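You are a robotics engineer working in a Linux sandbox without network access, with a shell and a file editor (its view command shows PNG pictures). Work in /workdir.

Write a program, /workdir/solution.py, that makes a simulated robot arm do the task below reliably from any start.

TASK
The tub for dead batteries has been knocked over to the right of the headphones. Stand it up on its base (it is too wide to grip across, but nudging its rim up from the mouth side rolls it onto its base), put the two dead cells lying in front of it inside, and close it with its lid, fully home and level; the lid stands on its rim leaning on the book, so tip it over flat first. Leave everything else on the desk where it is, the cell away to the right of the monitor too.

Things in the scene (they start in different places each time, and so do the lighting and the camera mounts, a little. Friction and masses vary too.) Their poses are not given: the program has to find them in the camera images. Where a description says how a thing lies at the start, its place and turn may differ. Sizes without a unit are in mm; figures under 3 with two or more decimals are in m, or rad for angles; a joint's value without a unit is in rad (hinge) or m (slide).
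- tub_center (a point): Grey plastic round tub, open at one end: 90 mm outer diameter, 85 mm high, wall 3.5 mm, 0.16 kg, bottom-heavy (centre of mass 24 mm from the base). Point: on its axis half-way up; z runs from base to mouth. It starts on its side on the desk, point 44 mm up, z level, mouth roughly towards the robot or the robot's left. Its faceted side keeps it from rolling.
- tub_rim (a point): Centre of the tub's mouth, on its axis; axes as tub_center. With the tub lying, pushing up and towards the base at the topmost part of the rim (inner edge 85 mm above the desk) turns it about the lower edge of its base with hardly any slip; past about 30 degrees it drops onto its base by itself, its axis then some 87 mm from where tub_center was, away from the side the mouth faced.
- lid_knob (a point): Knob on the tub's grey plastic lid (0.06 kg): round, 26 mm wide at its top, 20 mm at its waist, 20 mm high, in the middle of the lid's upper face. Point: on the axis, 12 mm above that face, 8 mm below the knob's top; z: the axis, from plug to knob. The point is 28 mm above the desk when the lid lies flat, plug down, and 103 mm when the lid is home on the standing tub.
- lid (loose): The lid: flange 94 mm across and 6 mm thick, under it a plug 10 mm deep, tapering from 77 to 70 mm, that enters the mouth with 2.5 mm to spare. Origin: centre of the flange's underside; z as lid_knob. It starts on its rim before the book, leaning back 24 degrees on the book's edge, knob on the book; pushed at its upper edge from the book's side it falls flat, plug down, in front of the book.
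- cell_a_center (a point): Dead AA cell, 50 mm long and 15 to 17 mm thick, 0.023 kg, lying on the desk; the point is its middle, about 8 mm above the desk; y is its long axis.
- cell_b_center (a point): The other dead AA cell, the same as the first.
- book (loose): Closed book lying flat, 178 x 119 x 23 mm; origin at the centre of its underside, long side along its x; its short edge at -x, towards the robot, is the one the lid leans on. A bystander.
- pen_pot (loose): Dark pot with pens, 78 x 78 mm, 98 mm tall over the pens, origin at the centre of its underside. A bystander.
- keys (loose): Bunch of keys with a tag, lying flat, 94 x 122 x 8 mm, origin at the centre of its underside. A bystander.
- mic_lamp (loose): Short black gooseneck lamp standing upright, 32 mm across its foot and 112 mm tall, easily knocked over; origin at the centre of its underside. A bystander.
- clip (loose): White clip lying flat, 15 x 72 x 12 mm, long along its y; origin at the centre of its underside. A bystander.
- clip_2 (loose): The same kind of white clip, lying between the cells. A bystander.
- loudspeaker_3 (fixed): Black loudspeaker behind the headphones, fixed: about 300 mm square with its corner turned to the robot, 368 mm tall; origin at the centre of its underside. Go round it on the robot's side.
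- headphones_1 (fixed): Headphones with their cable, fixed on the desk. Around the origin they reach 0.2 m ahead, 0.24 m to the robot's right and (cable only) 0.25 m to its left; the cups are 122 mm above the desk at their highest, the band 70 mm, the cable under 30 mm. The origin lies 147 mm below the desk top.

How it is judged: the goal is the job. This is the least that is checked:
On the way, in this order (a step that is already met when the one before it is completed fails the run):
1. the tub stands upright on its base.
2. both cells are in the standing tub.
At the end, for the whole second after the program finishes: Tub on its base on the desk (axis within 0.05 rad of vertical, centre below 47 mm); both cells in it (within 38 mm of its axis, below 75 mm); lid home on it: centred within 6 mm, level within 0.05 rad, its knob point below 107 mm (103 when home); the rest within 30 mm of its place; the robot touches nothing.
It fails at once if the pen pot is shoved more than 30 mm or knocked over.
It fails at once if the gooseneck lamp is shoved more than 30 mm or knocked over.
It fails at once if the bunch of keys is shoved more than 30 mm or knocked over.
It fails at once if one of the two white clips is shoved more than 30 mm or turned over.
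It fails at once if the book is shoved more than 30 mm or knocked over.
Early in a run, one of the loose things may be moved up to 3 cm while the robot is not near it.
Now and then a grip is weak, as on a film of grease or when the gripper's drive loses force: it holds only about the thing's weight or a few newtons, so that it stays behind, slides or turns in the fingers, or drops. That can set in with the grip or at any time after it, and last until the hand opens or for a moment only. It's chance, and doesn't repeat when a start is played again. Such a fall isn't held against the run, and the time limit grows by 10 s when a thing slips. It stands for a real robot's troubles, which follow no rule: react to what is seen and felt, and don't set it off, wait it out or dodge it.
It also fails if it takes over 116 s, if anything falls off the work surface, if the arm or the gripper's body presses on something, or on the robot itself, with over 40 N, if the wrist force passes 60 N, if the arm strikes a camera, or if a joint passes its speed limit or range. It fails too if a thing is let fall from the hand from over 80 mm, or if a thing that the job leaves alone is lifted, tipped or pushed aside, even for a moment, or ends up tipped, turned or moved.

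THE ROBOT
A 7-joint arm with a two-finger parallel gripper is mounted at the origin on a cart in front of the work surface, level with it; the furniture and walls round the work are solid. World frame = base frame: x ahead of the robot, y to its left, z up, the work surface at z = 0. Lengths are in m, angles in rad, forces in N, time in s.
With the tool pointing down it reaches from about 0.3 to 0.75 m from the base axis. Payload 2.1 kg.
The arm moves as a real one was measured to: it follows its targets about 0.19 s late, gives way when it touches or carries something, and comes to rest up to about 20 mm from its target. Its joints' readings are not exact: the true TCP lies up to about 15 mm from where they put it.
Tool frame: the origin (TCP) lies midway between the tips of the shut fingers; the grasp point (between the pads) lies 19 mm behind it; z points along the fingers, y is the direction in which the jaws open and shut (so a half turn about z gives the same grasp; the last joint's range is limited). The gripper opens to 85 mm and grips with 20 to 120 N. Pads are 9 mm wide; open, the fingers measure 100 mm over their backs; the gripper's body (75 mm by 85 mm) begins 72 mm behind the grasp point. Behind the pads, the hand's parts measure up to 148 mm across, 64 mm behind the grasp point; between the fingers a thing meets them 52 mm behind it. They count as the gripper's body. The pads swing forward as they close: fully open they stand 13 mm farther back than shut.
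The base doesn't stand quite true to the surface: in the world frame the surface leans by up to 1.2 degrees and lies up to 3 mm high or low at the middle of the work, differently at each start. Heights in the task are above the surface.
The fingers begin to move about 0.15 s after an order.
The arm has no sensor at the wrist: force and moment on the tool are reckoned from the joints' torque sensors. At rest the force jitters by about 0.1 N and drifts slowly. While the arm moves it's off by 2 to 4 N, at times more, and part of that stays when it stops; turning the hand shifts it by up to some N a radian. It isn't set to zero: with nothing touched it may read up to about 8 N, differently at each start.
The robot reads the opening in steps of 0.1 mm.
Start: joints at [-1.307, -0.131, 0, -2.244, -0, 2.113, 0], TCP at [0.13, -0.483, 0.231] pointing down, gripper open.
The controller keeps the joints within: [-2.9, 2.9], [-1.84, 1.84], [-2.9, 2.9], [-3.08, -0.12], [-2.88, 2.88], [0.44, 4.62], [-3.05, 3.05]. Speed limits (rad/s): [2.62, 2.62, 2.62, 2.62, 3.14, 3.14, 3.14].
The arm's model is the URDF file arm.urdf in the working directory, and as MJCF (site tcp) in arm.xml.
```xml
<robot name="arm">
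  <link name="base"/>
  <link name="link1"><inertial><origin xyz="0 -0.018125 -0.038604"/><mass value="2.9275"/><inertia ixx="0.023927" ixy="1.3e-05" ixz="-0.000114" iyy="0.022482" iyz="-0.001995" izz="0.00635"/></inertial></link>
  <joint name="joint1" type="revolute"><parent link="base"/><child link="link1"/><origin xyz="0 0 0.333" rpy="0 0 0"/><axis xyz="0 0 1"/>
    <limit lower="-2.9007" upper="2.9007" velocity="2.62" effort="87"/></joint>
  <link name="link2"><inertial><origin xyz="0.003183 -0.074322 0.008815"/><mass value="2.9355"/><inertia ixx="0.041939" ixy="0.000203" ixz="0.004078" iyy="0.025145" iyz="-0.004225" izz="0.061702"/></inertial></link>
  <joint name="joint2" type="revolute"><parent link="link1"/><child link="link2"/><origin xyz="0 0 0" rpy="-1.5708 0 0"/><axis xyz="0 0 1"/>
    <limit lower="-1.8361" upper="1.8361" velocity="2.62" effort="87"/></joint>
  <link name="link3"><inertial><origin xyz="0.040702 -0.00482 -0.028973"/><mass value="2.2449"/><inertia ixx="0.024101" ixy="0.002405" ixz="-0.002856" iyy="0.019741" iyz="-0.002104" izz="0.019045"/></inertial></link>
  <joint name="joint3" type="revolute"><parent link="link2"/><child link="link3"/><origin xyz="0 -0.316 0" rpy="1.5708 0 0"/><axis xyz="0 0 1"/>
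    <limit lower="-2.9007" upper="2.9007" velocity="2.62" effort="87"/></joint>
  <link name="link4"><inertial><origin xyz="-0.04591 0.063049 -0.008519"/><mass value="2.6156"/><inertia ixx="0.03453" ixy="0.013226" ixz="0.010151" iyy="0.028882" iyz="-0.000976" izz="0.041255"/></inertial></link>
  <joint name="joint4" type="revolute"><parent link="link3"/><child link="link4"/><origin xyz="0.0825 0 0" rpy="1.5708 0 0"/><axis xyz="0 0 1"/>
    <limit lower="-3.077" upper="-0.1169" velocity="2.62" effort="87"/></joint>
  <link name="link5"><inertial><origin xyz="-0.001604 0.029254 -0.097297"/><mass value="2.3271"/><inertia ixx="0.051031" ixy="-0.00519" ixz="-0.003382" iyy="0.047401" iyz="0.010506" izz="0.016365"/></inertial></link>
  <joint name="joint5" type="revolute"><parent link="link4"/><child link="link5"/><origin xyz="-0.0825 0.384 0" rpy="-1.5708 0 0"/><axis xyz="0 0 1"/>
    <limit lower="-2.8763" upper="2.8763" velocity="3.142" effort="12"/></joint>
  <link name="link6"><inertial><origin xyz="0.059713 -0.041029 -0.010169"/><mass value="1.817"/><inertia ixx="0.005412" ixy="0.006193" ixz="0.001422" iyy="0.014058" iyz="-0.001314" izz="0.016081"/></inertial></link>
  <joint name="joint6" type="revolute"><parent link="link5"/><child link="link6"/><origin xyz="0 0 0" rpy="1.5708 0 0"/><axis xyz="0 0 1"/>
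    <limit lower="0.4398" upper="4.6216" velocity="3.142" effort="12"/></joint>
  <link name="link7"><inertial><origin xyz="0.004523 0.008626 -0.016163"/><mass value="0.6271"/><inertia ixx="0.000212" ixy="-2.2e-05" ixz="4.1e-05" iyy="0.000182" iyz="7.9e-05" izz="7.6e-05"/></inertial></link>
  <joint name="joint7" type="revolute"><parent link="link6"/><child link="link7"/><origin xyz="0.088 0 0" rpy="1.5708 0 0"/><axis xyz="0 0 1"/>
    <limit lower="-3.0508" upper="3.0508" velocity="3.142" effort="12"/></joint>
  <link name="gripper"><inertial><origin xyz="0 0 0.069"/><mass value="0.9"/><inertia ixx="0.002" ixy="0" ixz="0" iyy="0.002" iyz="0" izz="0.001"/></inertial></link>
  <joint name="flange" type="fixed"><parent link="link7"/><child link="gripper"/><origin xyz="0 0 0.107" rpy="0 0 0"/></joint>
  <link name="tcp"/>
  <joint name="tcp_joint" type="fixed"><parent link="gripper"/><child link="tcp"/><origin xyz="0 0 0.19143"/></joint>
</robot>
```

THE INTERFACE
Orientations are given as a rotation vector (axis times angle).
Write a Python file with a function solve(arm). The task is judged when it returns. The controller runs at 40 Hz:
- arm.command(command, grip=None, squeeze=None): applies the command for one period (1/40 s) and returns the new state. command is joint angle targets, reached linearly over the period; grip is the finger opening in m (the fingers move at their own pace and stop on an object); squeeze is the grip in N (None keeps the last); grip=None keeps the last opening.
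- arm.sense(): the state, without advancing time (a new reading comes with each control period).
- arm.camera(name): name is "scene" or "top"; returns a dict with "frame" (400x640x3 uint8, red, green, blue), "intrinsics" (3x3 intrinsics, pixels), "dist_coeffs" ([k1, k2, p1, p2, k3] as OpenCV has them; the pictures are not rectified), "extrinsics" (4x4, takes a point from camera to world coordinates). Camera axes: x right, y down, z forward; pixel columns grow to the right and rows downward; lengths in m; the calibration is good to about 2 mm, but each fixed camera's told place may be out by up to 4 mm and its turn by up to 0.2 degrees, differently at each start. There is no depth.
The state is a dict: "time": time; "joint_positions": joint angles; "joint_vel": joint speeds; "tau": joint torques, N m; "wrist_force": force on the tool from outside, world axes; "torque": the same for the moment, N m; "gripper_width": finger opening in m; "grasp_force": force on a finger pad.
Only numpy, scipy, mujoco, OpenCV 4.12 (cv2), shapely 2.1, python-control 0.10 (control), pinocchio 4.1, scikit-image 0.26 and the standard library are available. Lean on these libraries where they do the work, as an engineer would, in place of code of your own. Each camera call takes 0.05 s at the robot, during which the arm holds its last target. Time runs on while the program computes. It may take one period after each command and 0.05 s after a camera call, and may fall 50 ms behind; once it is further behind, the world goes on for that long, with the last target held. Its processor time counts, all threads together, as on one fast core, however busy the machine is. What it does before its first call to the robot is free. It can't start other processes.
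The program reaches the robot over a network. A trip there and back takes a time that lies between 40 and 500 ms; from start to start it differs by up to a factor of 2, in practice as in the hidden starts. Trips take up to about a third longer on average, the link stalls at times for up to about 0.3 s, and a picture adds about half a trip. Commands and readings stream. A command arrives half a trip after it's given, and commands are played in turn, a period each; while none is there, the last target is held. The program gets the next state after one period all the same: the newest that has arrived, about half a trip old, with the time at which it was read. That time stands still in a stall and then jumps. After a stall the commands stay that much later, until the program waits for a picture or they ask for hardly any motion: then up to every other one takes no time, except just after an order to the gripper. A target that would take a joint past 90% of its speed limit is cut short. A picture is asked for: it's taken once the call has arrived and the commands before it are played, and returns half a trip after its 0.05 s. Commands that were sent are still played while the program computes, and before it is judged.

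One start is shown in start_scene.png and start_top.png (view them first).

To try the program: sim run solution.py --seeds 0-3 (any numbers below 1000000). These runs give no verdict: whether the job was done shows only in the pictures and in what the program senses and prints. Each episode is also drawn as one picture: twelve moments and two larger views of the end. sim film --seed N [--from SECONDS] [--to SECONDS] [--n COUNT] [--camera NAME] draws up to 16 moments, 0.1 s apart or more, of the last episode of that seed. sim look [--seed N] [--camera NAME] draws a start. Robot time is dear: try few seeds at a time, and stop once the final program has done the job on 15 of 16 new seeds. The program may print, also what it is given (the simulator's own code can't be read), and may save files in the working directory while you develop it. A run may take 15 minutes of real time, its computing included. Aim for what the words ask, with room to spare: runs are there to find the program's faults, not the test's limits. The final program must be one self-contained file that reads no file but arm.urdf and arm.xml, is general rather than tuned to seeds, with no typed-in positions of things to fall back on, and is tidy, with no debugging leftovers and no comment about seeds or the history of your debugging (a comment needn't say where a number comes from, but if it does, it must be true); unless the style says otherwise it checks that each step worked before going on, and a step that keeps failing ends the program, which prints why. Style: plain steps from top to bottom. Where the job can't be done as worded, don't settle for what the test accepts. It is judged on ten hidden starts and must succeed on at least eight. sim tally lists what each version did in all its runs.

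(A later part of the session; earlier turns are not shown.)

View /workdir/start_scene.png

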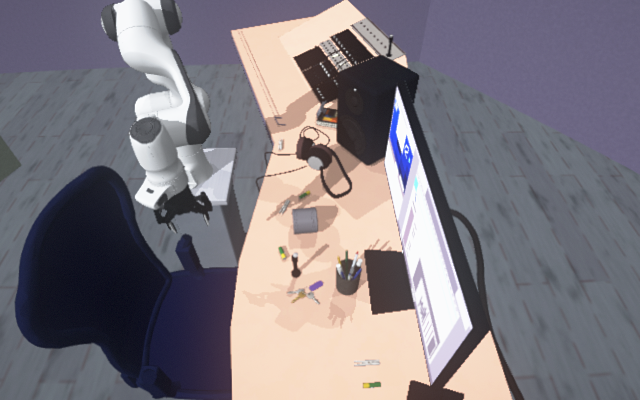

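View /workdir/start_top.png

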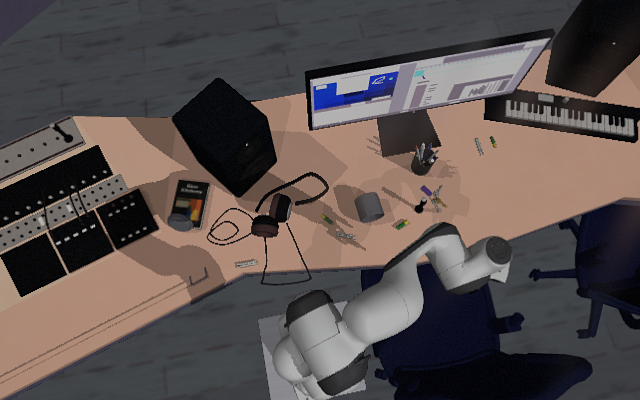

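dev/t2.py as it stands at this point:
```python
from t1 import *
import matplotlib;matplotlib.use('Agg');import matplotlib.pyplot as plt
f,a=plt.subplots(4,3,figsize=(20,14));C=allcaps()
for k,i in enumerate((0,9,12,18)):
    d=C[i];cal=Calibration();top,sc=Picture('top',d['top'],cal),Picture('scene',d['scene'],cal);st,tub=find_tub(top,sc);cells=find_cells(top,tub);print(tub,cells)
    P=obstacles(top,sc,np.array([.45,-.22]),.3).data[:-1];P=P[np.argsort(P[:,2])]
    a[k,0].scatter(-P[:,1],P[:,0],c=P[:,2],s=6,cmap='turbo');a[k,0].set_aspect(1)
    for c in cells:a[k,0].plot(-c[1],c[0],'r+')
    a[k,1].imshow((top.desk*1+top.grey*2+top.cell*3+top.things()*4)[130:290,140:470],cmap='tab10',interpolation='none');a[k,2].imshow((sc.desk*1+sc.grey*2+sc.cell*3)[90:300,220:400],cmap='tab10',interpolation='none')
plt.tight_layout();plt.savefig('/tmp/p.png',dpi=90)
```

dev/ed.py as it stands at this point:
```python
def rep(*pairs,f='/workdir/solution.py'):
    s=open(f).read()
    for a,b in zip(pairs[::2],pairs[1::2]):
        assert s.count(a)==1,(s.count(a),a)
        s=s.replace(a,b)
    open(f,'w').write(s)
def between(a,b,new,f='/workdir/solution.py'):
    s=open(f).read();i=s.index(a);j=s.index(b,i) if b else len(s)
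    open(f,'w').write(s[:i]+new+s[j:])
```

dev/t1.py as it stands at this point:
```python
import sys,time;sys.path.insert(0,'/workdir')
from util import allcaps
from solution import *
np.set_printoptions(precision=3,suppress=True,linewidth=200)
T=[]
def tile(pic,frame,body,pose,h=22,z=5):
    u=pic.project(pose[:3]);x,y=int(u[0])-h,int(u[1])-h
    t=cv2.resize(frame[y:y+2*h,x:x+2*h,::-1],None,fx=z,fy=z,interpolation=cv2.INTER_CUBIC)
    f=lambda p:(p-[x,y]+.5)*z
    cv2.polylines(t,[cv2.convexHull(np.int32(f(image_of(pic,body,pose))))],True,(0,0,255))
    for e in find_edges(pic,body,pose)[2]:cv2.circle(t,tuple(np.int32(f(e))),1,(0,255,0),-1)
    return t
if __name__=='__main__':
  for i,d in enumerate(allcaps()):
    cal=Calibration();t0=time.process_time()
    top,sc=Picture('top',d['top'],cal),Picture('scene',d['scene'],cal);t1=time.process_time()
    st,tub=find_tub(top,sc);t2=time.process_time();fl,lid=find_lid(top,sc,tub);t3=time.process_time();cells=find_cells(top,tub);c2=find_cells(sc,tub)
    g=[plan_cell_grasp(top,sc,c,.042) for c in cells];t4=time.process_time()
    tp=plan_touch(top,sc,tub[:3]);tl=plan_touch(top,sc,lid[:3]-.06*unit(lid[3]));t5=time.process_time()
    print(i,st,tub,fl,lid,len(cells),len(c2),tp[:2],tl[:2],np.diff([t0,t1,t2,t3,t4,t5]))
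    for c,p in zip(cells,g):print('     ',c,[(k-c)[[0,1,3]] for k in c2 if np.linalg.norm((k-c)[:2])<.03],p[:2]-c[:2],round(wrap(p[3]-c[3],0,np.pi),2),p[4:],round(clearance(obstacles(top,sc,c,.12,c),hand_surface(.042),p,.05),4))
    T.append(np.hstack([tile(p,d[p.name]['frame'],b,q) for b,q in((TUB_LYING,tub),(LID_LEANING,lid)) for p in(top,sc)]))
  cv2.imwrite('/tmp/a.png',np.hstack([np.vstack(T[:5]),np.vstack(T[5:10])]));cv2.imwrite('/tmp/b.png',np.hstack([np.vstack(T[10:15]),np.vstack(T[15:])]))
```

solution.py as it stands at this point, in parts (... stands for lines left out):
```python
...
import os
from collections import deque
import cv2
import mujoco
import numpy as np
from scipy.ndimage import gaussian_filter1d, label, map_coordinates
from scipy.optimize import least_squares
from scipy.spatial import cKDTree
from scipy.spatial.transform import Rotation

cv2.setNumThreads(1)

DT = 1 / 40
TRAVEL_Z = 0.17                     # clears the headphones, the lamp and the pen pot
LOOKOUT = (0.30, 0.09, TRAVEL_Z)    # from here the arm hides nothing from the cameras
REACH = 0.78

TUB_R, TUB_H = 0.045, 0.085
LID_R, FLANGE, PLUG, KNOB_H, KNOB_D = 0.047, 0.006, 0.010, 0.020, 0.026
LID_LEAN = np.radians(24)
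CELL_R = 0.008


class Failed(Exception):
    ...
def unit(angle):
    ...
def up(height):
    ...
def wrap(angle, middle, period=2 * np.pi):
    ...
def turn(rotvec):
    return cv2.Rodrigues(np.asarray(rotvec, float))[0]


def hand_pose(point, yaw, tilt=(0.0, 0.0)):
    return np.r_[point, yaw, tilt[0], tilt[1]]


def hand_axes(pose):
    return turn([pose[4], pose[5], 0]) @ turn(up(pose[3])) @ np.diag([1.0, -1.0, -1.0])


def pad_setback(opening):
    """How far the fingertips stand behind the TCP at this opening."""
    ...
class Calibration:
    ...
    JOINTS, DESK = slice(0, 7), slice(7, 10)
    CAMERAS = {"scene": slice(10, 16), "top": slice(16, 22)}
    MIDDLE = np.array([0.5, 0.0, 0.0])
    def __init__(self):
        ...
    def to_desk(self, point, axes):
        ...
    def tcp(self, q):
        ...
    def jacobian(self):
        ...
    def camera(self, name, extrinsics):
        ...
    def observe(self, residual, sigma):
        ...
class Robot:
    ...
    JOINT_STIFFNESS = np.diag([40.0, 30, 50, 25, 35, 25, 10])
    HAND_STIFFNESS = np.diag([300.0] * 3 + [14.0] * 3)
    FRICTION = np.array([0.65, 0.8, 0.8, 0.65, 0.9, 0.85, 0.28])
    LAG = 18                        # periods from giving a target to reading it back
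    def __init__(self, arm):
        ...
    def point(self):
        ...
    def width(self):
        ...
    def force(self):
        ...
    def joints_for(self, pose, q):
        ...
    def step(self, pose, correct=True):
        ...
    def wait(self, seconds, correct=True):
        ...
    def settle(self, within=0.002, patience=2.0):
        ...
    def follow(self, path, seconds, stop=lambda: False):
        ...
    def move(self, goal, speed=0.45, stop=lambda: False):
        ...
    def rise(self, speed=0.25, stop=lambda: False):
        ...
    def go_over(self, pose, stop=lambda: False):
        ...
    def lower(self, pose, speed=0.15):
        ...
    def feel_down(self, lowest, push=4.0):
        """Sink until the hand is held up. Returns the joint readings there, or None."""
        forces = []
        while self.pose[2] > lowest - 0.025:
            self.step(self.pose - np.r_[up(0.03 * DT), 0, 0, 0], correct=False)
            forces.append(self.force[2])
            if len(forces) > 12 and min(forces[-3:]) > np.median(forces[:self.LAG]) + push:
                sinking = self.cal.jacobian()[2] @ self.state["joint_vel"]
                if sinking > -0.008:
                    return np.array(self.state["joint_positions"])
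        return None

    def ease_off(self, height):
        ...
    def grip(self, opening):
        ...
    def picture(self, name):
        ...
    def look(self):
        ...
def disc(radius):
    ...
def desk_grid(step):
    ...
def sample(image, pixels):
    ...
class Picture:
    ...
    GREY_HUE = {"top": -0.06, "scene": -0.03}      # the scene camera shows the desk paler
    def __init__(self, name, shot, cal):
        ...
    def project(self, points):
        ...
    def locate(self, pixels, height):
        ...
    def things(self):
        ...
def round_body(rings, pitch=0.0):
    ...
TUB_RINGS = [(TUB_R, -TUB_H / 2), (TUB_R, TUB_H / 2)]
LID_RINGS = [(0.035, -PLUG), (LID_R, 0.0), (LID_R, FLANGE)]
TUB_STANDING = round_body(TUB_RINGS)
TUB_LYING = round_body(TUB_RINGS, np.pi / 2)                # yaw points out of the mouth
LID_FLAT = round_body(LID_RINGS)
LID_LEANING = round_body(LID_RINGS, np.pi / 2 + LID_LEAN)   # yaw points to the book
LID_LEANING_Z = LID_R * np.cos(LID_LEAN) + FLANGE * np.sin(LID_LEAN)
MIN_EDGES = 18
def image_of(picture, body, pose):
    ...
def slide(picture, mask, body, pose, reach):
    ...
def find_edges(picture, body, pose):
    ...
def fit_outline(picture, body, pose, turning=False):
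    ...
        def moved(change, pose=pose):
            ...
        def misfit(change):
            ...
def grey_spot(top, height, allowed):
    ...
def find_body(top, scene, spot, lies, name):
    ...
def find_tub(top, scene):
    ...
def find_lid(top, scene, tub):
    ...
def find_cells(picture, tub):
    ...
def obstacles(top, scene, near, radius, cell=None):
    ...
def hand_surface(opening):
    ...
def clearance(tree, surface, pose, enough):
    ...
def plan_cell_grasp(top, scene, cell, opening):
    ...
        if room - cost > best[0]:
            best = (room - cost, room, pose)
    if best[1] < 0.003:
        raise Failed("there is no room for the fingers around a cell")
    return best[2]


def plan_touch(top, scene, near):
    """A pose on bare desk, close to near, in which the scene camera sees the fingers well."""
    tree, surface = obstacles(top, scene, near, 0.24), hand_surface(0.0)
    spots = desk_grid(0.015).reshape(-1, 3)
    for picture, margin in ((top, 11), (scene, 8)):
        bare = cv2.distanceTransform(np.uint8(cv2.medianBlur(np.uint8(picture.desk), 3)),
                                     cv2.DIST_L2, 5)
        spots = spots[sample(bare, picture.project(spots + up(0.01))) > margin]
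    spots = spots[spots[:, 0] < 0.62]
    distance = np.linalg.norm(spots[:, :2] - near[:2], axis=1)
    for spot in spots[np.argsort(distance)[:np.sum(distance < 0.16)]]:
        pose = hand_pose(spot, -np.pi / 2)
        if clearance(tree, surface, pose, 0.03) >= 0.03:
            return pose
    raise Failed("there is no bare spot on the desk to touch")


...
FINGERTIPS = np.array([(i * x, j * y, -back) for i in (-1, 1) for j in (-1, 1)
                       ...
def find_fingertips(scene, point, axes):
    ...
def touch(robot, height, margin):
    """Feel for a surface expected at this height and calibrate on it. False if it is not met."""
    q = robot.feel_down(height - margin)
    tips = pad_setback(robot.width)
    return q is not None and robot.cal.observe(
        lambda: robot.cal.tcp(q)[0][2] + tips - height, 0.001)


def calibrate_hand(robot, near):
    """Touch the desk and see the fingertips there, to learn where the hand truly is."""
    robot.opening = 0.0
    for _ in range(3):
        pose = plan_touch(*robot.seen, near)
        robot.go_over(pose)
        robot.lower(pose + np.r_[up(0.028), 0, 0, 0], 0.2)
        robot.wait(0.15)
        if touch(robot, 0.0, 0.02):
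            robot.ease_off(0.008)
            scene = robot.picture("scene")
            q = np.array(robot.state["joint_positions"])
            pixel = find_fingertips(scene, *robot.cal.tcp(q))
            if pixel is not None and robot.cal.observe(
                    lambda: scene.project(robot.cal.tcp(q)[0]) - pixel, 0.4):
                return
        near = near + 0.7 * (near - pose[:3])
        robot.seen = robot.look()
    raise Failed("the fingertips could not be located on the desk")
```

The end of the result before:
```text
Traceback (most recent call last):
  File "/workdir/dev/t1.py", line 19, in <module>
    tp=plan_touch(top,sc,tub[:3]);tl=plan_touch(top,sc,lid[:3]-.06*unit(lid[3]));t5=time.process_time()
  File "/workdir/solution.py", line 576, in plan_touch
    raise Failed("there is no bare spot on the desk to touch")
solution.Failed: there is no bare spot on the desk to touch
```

```bash
cd /workdir/dev; python t2.py >/dev/null; cat > t3.py <<'E'
from t1 import *
T=[]
for d in allcaps():
    cal=Calibration();sc=Picture('scene',d['scene'],cal);u=sc.project(np.array([.45,0,0])).astype(int)
    T.append(np.uint8(np.dstack([sc.desk*200,sc.desk*200+sc.cell*255,sc.grey*255]))[u[1]-90:u[1]+110,u[0]-90:u[0]+90])
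cv2.imwrite('/tmp/a.png',cv2.resize(np.vstack([np.hstack(T[i:i+5]) for i in range(0,20,5)]),None,fx=2,fy=2,interpolation=0))
E
python t3.py
```

View /tmp/a.png

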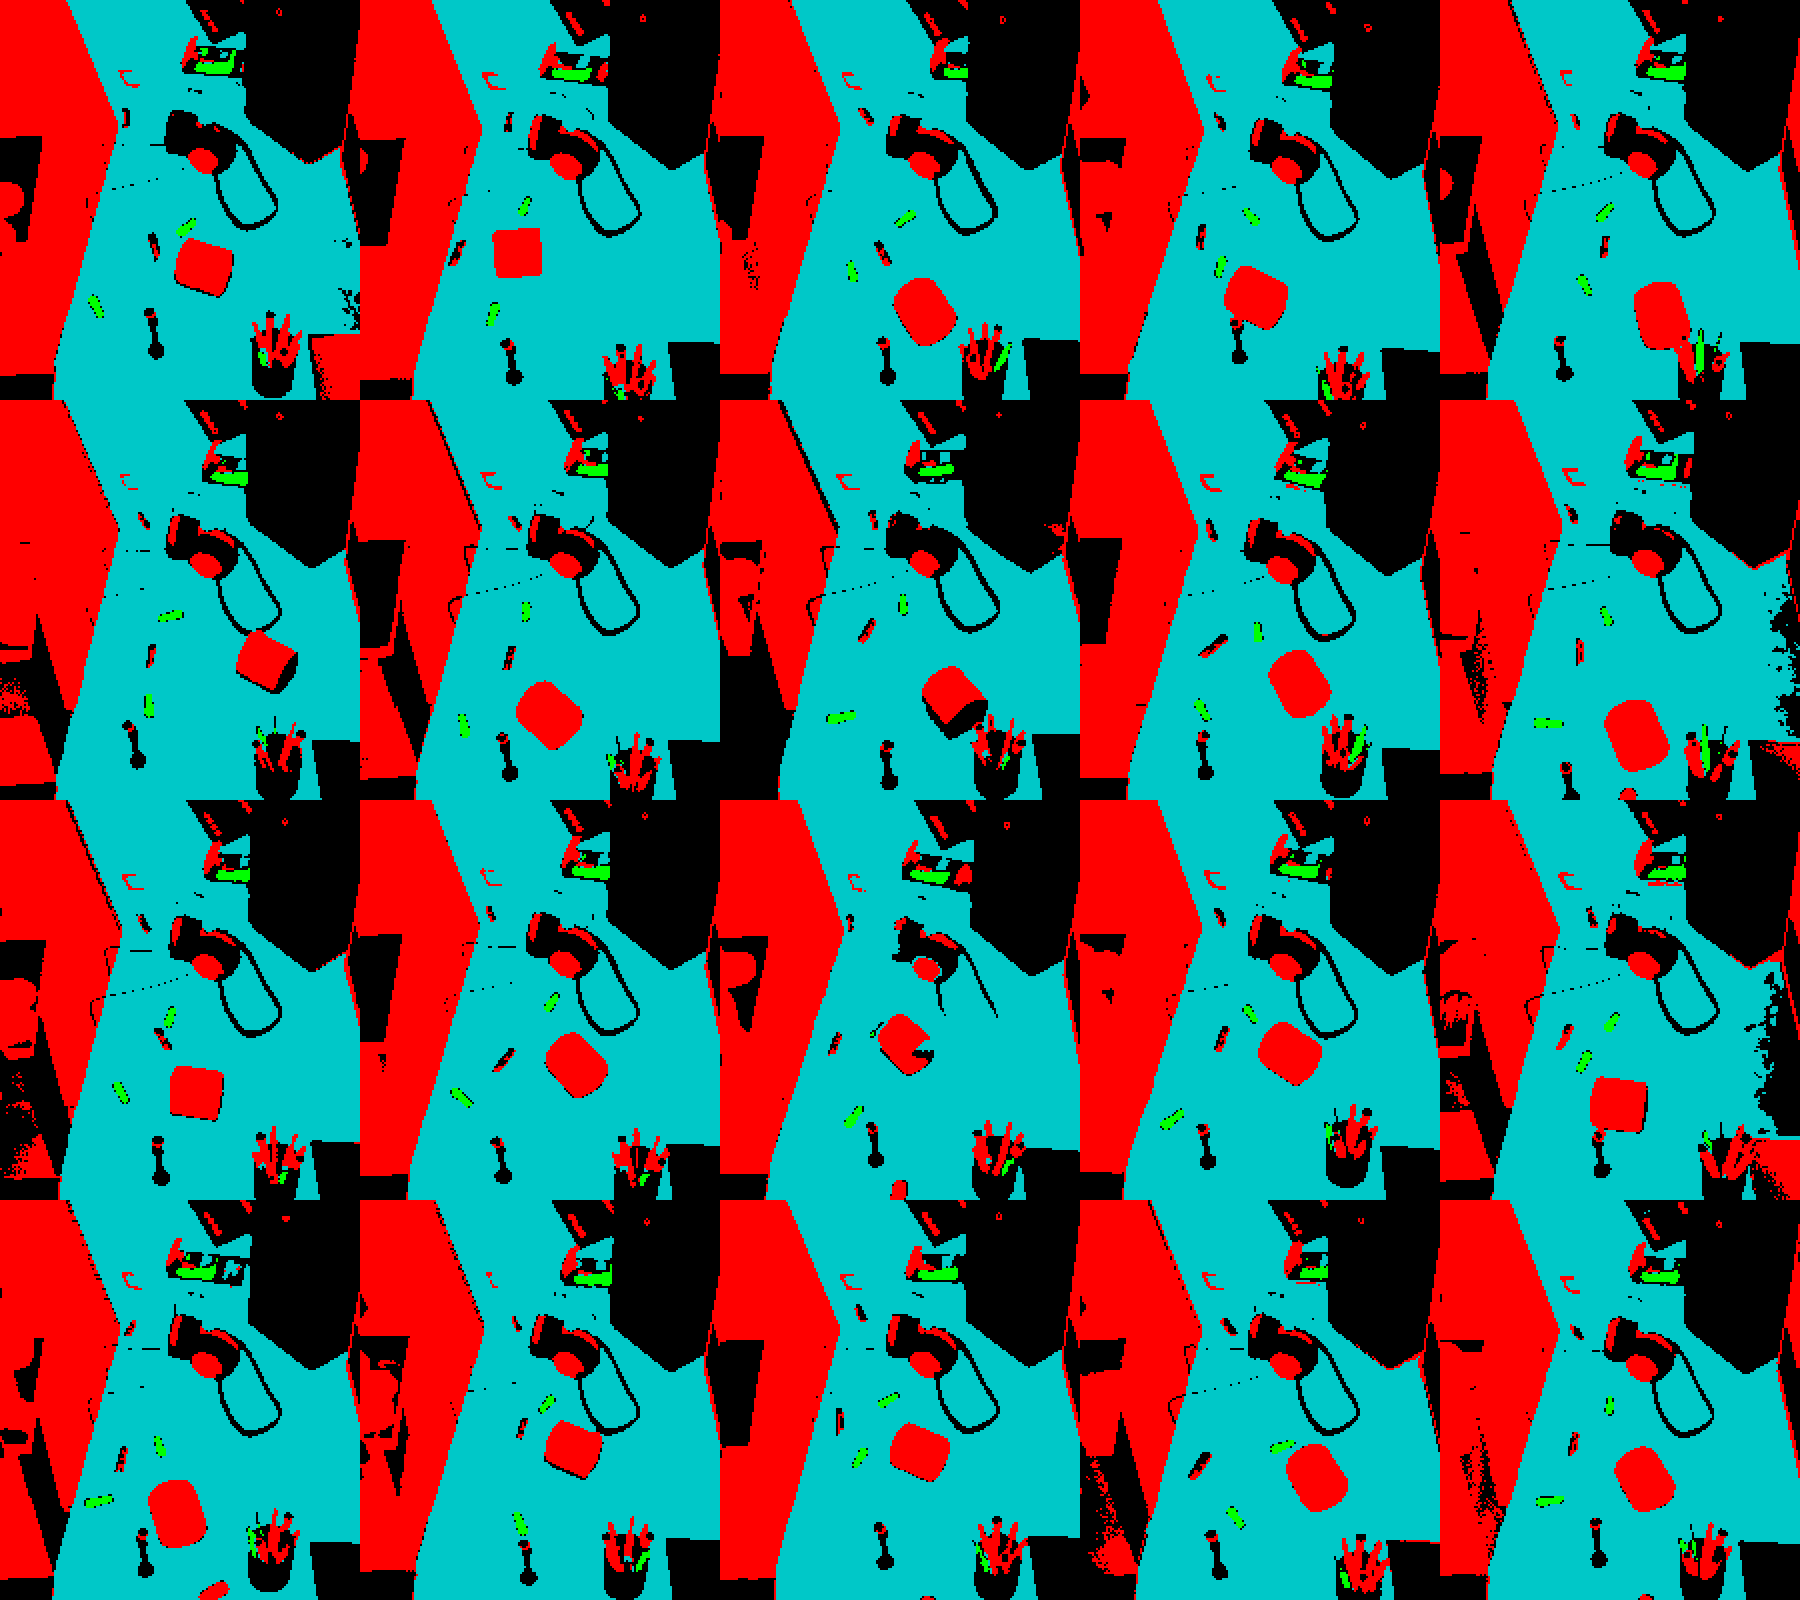

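```bash
cd /workdir/dev; python - <<'E'
from t1 import *
d=allcaps()[0];cal=Calibration();top,sc=Picture('top',d['top'],cal),Picture('scene',d['scene'],cal)
st,tub=find_tub(top,sc);print(st,tub);print(find_lid(top,sc,tub));print(plan_touch(top,sc,tub[:3]))
cv2.imwrite('/tmp/a.png',cv2.resize(np.vstack([np.uint8(np.dstack([p.desk*200,p.desk*200+p.cell*255,p.grey*255]))[100:320] for p in (top,)]),None,fx=3,fy=3,interpolation=0))
E
```

```text
False [ 0.489 -0.285  0.044  2.695]
(False, array([ 0.485,  0.384,  0.045, -0.215]))
Traceback (most recent call last):
  File "<stdin>", line 3, in <module>
  File "/workdir/solution.py", line 576, in plan_touch
    raise Failed("there is no bare spot on the desk to touch")
solution.Failed: there is no bare spot on the desk to touch
```

```bash
cd /workdir/dev; python - <<'E'
from t1 import *
d=allcaps()[0];cal=Calibration();top,sc=Picture('top',d['top'],cal),Picture('scene',d['scene'],cal)
st,tub=find_tub(top,sc);near=tub[:3]
tree, surface = obstacles(top, sc, near, 0.24), hand_surface(0.0)
spots = desk_grid(0.015).reshape(-1, 3)
for picture, margin in ((top, 11), (sc, 8)):
    bare = cv2.distanceTransform(np.uint8(cv2.medianBlur(np.uint8(picture.desk), 3)),cv2.DIST_L2, 5)
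    spots = spots[sample(bare, picture.project(spots + up(0.01))) > margin];print(len(spots))
D=np.linalg.norm(spots-near,axis=1)
for s in spots[np.argsort(D)[:60:2]]:print(s,clearance(tree,surface,hand_pose(s,-1.57),.03))
E
```

```text
650
441
[ 0.4   -0.275  0.   ] 0.0004078144847498562
[ 0.475 -0.38   0.   ] 0.012332549825174965
[ 0.43  -0.365  0.   ] 0.012158469290942405
[ 0.385 -0.275  0.   ] 0.0004078144847498593
[ 0.385 -0.305  0.   ] 0.00039293186898694497
[ 0.49  -0.395  0.   ] 0.013624144445940633
[ 0.505 -0.395  0.   ] 0.021621604433042257
[ 0.595 -0.245  0.   ] 0.006807722429081993
[ 0.52  -0.395  0.   ] 0.022610558229703318
[ 0.37 -0.29  0.  ] 0.0004078144847498624
[ 0.595 -0.23   0.   ] 0.01595808777114405
[ 0.37  -0.305  0.   ] 0.0028233807908513344
[ 0.61  -0.275  0.   ] 0.004214716288314781
[ 0.61  -0.305  0.   ] 0.00352525264851572
[ 0.49 -0.41  0.  ] 0.011899625519187454
[ 0.475 -0.41   0.   ] 0.002043598992385926
[ 0.505 -0.41   0.   ] 0.014747496294772046
[ 0.46 -0.41  0.  ] 0.0023857668182562485
[ 0.61 -0.23  0.  ] 0.021951719522786507
[ 0.355 -0.29   0.   ] 0.013134824384939807
[ 0.355 -0.305  0.   ] 0.01315988127789231
[ 0.355 -0.26   0.   ] 0.015013386882358388
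[ 0.625 -0.305  0.   ] 0.014570137281276199
[ 0.355 -0.32   0.   ] 0.012965759655821982
[ 0.49  -0.425  0.   ] 0.002336182900238746
[ 0.475 -0.425  0.   ] 0.004748305876355876
[ 0.625 -0.245  0.   ] 0.01870502579541346
[ 0.355 -0.23   0.   ] 0.005594579090993272
[ 0.625 -0.23   0.   ] 0.027766679979986192
[ 0.34  -0.275  0.   ] 0.02630483627129101
```

```bash
cd /workdir/dev; python - <<'E'
from ed import *
between('    distance = np.linalg.norm(spots[:, :2]','    raise Failed("there is no bare','''    spots = spots[np.linalg.norm(spots[:, :2] - near[:2], axis=1) < 0.22]
    options = [(np.linalg.norm(spot[:2] - near[:2]) + 0.05 * abs(twist), twist, *spot)
               for spot in spots for twist in (0, -0.6, 0.6)]
    for _, twist, *spot in sorted(options):
        pose = hand_pose(spot, twist - np.pi / 2)
        if clearance(tree, surface, pose, 0.028) >= 0.028:
            return pose
''')
rep('near, 0.24)','near, 0.3)')
between('def calibrate_hand',None,'''def calibrate_hand(robot, pictures, near):
    """Touch the desk and see the fingertips there, to learn where the hand truly is."""
    robot.opening = 0.0
    tried = []
    for _ in range(TRIES):
        pose = plan_touch(*pictures, near, tried)
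        tried.append(pose[:3])
        robot.go_over(pose)
        robot.wait(0.2)
        if robot.lower(raised(pose, 0.028), 0.2) and touch(robot, 0.0, 0.02):
            robot.ease_off(0.008)
            scene = robot.picture("scene")
            q = np.array(robot.state["joint_positions"])
            pixel = find_fingertips(scene, *robot.cal.tcp(q))
            if pixel is not None and robot.cal.observe(
                    lambda: scene.project(robot.cal.tcp(q)[0]) - pixel, 0.4):
                return
    raise Failed("the fingertips could not be located on the desk")


def roll_tub_upright(robot, tub):
    """Lift the top of the rim along its arc about the base's lower edge until the tub drops."""
    scene = robot.picture("scene")
    score, seen = slide(scene, scene.grey, TUB_LYING, tub, 12)
    if score > 0.6 and np.linalg.norm(seen[:2] - tub[:2]) > 0.008:
        tub = fit_outline(scene, TUB_LYING, seen, turning=True)[1]      # it has been moved

    mouth, lean = unit(tub[3]), 0.25
    pivot = np.r_[tub[:2], 0] - mouth * TUB_H / 2
    fingers = -np.sin(lean) * mouth - up(np.cos(lean))
    yaw, tilt = wrap(tub[3], -np.pi + 0.3), lean * unit(tub[3] + np.pi / 2)

    def on_rim(s):
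        angle = np.pi / 4 + s * np.radians(41)
        rim = pivot + np.hypot(TUB_H, TUB_H) * (np.cos(angle) * mouth + up(np.sin(angle)))
        depth = 0.021 - 0.009 * s
        return hand_pose(rim + depth * fingers + 0.007 * mouth, yaw, tilt)

    before = on_rim(0) + np.r_[0.02 * mouth, 0, 0, 0]
    robot.go_over(before)
    robot.wait(0.2)
    if robot.lower(before):
        robot.settle(0.004, 1.0)
        robot.move(on_rim(0), 0.06)
        robot.follow(on_rim, 2.0)
        robot.wait(0.4)


def put_cell_in_tub(robot, pictures, cell, tub):
    """True if the cell stayed in the hand until it was inside the tub."""
    opening = 0.042
    grasp = plan_cell_grasp(*pictures, cell, opening)
    robot.opening, robot.squeeze = opening, 50
    robot.go_over(grasp)
    robot.wait(0.2)
    if not robot.lower(raised(grasp, 0.022)):
        return False
    robot.settle(0.003, 1.2)
    low_finger = abs(hand_axes(grasp)[2, 1]) * (opening / 2 + 0.005)
    if not touch(robot, low_finger, 0.008):
        return False
    robot.ease_off(low_finger + 0.002)
    robot.grip(0.0)

    def lost():
        return not 0.011 < robot.width < 0.022

    # The yaw keeps the wrist's bulge away from the monitor.
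    inside = hand_pose(np.r_[tub[:2], 0.045], np.clip(grasp[3], -2.7, -1.2))
    if lost() or not robot.go_over(inside, stop=lost):
        robot.grip(opening)
        return False
    robot.move(np.r_[inside[:2], 0.125, inside[3:]], 0.2)
    robot.settle(0.004, 1.0)
    if not robot.lower(inside, 0.12) and robot.point[2] > TUB_H - 0.015:
        raise Failed("the cell does not go into the tub")
    robot.wait(0.2)
    robot.grip(0.03)
    return True


def tip_lid_over(robot, lid):
    """Draw the lid's upper edge away from the book until it falls flat."""
    back = unit(lid[3])
    edge = lid[:3] * [1, 1, 0] + back * (LID_R * np.sin(LID_LEAN) + FLANGE)
    behind = hand_pose(edge + 0.022 * back + up(0.071), lid[3])
    robot.opening = 0.014
    robot.go_over(behind)
    robot.wait(0.2)
    if robot.lower(behind):
        robot.settle(0.004, 1.0)
        robot.move(hand_pose(edge - 0.056 * back + up(0.078), lid[3]), 0.05)
        robot.wait(0.3)


def pick_up_lid(robot, lid):
    """Grip the knob with the fingertips just above the lid's face. True if it is held."""
    opening, face = 0.046, PLUG + FLANGE
    # The jaws close along y, where the pictures are least sure, and centre the knob there.
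    grasp = hand_pose(np.r_[lid[:2], face], 0.0)
    robot.opening, robot.squeeze = opening, 70
    robot.go_over(grasp)
    robot.wait(0.2)
    if not robot.lower(raised(grasp, KNOB_H + 0.006)):
        return False
    robot.settle(0.0015)
    if not touch(robot, face, 0.008):
        return False
    robot.ease_off(face + 0.001)
    robot.grip(0.0)
    if abs(robot.width - KNOB_D) > 0.004:
        robot.grip(opening)
        return False
    return True


def put_lid_on_tub(robot, tub):
    """Carry the lid over, see how it sits in the hand, and press it into the mouth."""
    def lost():
        return robot.width < KNOB_D - 0.008

    # Half a turn keeps the wrist's bulge away from the monitor and out of the picture.
    over = hand_pose(np.r_[tub[:2], TRAVEL_Z], -np.pi)
    round_speaker = hand_pose([0.43, 0.1, TRAVEL_Z], 0.0)
    start = np.r_[robot.pose[:2], TRAVEL_Z, robot.pose[3:]]
    if not robot.go_over(over, stop=lost):
        return False
    robot.settle(0.004, 1.0)
    scene = robot.picture("scene")
    if lost():
        return False
    hand = robot.point
    held = np.r_[hand - up(FLANGE + 0.002), 0]
    edges, held = fit_outline(scene, LID_FLAT, held)
    if edges >= MIN_EDGES:
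        over[:2] -= held[:2] - hand[:2]

    robot.move(np.r_[over[:2], TUB_H + PLUG + FLANGE + 0.012, over[3:]], 0.12)
    robot.settle(0.0012, 2.5)
    robot.feel_down(TUB_H, push=6.0)
    robot.ease_off(robot.point[2])
    robot.grip(0.046)
    return True


def lid_is_home(robot, tub):
    """Press on the knob with the shut fingers and compare its height with that at home."""
    home = TUB_H + FLANGE + KNOB_H
    robot.move(np.r_[robot.pose[:2], home + 0.028, robot.pose[3:]], 0.15)
    robot.wait(0.2)
    robot.grip(0.006)
    q = robot.feel_down(home - 0.005, push=6.0)
    return q is not None and abs(robot.cal.tcp(q)[0][2] - home) < 0.003


def do_job(robot):
    pictures = robot.look()
    standing, tub = find_tub(*pictures)
    calibrate_hand(robot, pictures, tub[:3])

    for _ in range(TRIES):
        standing, tub = find_tub(*pictures)
        if standing:
            break
        roll_tub_upright(robot, tub)
        pictures = robot.look()
    standing, tub = find_tub(*pictures)

    for _ in range(2 + TRIES):
        cells = find_cells(pictures[0], tub)
        if not cells:
            break
        put_cell_in_tub(robot, pictures, cells[0], tub)
        pictures = robot.look()
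        standing, tub = find_tub(*pictures)

    flat, lid = find_lid(*pictures, tub)
    calibrate_hand(robot, pictures, lid[:3] - 0.05 * unit(lid[3]))
    for _ in range(TRIES):
        flat, lid = find_lid(*pictures, tub)
        if flat:
            break
        tip_lid_over(robot, lid)
        pictures = robot.look()

    standing, tub = find_tub(*pictures)
    pick_up_lid(robot, lid)
    put_lid_on_tub(robot, tub)
    lid_is_home(robot, tub)
    robot.look()


def solve(arm):
    robot = Robot(arm)
    try:
        do_job(robot)
    except Failed as reason:
        print(f"Stopped: {reason}.")
''')
rep('def plan_touch(top, scene, near):','def plan_touch(top, scene, near, tried):',
'''    spots = spots[spots[:, 0] < 0.62]
''','''    spots = spots[spots[:, 0] < 0.62]
    for spot in tried:
        spots = spots[np.linalg.norm(spots - spot, axis=1) > 0.05]
''','REACH = 0.78\n','REACH = 0.78\nTRIES = 3\n',
'def hand_axes(','''def raised(pose, height):
    return pose + np.r_[up(height), 0, 0, 0]


def hand_axes(''','self.step(self.pose - np.r_[up(0.03 * DT), 0, 0, 0], correct=False)','self.step(raised(self.pose, -0.03 * DT), correct=False)')
E
sed -i 's/plan_touch(top,sc,tub\[:3\])/plan_touch(top,sc,tub[:3],[])/;s/unit(lid\[3\]));t5/unit(lid[3]),[]);t5/;s/tp\[:2\],tl\[:2\]/tp[[0,1,3]],tl[[0,1,3]]/' t1.py; python t1.py
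```

View /tmp/b.png

```text
0 False [ 0.489 -0.285  0.044  2.695] False [ 0.485  0.384  0.045 -0.215] 2 2 [ 0.34  -0.26  -1.571] [ 0.37   0.415 -1.571] [0.01  0.051 0.04  0.022 0.169]
      [ 0.459 -0.153  0.008  0.785] [array([-0.001,  0.005,  0.044])] [0. 0.] 0.0 [0. 0.] 0.019
      [ 0.296 -0.335  0.008  1.997] [array([-0.004,  0.006, -0.016])] [-0.004  0.009] 0.0 [-0.  0.] 0.0256
1 False [ 0.405 -0.226  0.044  3.204] False [ 0.467  0.375  0.045 -0.291] 2 2 [ 0.43  -0.335 -1.571] [ 0.37   0.415 -1.571] [0.008 0.051 0.041 0.021 0.106]
      [ 0.357 -0.339  0.008  1.326] [array([0.   , 0.005, 0.027])] [0. 0.] 0.0 [0. 0.] 0.0359
      [ 0.413 -0.076  0.008  1.25 ] [array([-0.001,  0.001,  0.013])] [0. 0.] 0.0 [0. 0.] 0.0356
2 False [ 0.49  -0.375  0.044  2.035] False [ 0.547  0.384  0.045 -0.157] 2 2 [ 0.55  -0.26  -1.571] [ 0.4    0.4   -1.571] [0.005 0.048 0.036 0.023 0.153]
      [ 0.459 -0.121  0.008 -2.369] [array([0.001, 0.009, 3.187])] [0. 0.] 0.0 [ 0.174 -0.179] 0.0197
      [ 0.359 -0.256  0.008  1.781] [array([-0.001,  0.005, -0.014])] [ 0.002 -0.01 ] -0.3 [-0.  0.] 0.0208
3 False [ 0.443 -0.336  0.044  2.589] False [ 0.509  0.36   0.045 -0.223] 2 2 [ 0.49  -0.23  -1.571] [ 0.4    0.37  -1.571] [0.005 0.048 0.038 0.036 0.1  ]
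      [ 0.43  -0.109  0.008  2.138] [array([-0.001,  0.001, -0.025])] [-0.005  0.008] 0.3 [ 0.081 -0.126] 0.0197
      [ 0.373 -0.237  0.008  1.337] [array([0.001, 0.002, 0.111])] [0.002 0.01 ] 0.0 [0. 0.] 0.0231
4 False [ 0.519 -0.378  0.044  1.757] False [ 0.508  0.378  0.045 -0.262] 2 2 [ 0.58  -0.275 -1.571] [ 0.4    0.4   -1.571] [0.005 0.052 0.028 0.021 0.112]
      [ 0.383 -0.282  0.008  1.984] [array([-0.003,  0.007, -0.01 ])] [0. 0.] -0.0 [-0.  0.] 0.0404
      [ 0.418 -0.1    0.008  0.957] [array([-0.002,  0.004,  0.074])] [-0.006 -0.008] 0.0 [0. 0.] 0.0243
5 False [ 0.595 -0.267  0.044  2.45 ] False [ 0.529  0.37   0.045 -0.309] 2 2 [ 0.52  -0.38  -1.571] [ 0.4    0.385 -1.571] [0.005 0.055 0.043 0.022 0.133]
      [ 0.424 -0.104  0.008 -2.905] [array([-0.001,  0.002,  0.078])] [0. 0.] 0.0 [ 0. -0.] 0.0186
      [ 0.381 -0.321  0.008  1.601] [array([ 0.001,  0.   , -0.004])] [0. 0.] 0.0 [-0.  0.] 0.05
6 False [ 0.46  -0.373  0.044  2.266] False [ 0.531  0.377  0.045 -0.219] 2 2 [ 0.505 -0.26  -1.571] [ 0.415  0.355 -1.571] [0.005 0.054 0.039 0.031 0.125]
      [ 0.417 -0.097  0.008  1.585] [array([-0.   ,  0.008, -0.033])] [0. 0.] 0.0 [ 0.002 -0.15 ] 0.0195
      [ 0.308 -0.365  0.008  1.785] [array([-0.001,  0.005,  0.01 ])] [-0.002  0.01 ] -0.3 [-0.  0.] 0.0215
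Traceback (most recent call last):
  File "/workdir/dev/t1.py", line 18, in <module>
    g=[plan_cell_grasp(top,sc,c,.042) for c in cells];t4=time.process_time()
       ~~~~~~~~~~~~~~~^^^^^^^^^^^^^^^
  File "/workdir/solution.py", line 563, in plan_cell_grasp
    raise Failed("there is no room for the fingers around a cell")
solution.Failed: there is no room for the fingers around a cell
```

```text
The path /tmp/b.png does not exist. Please provide a valid path.
```

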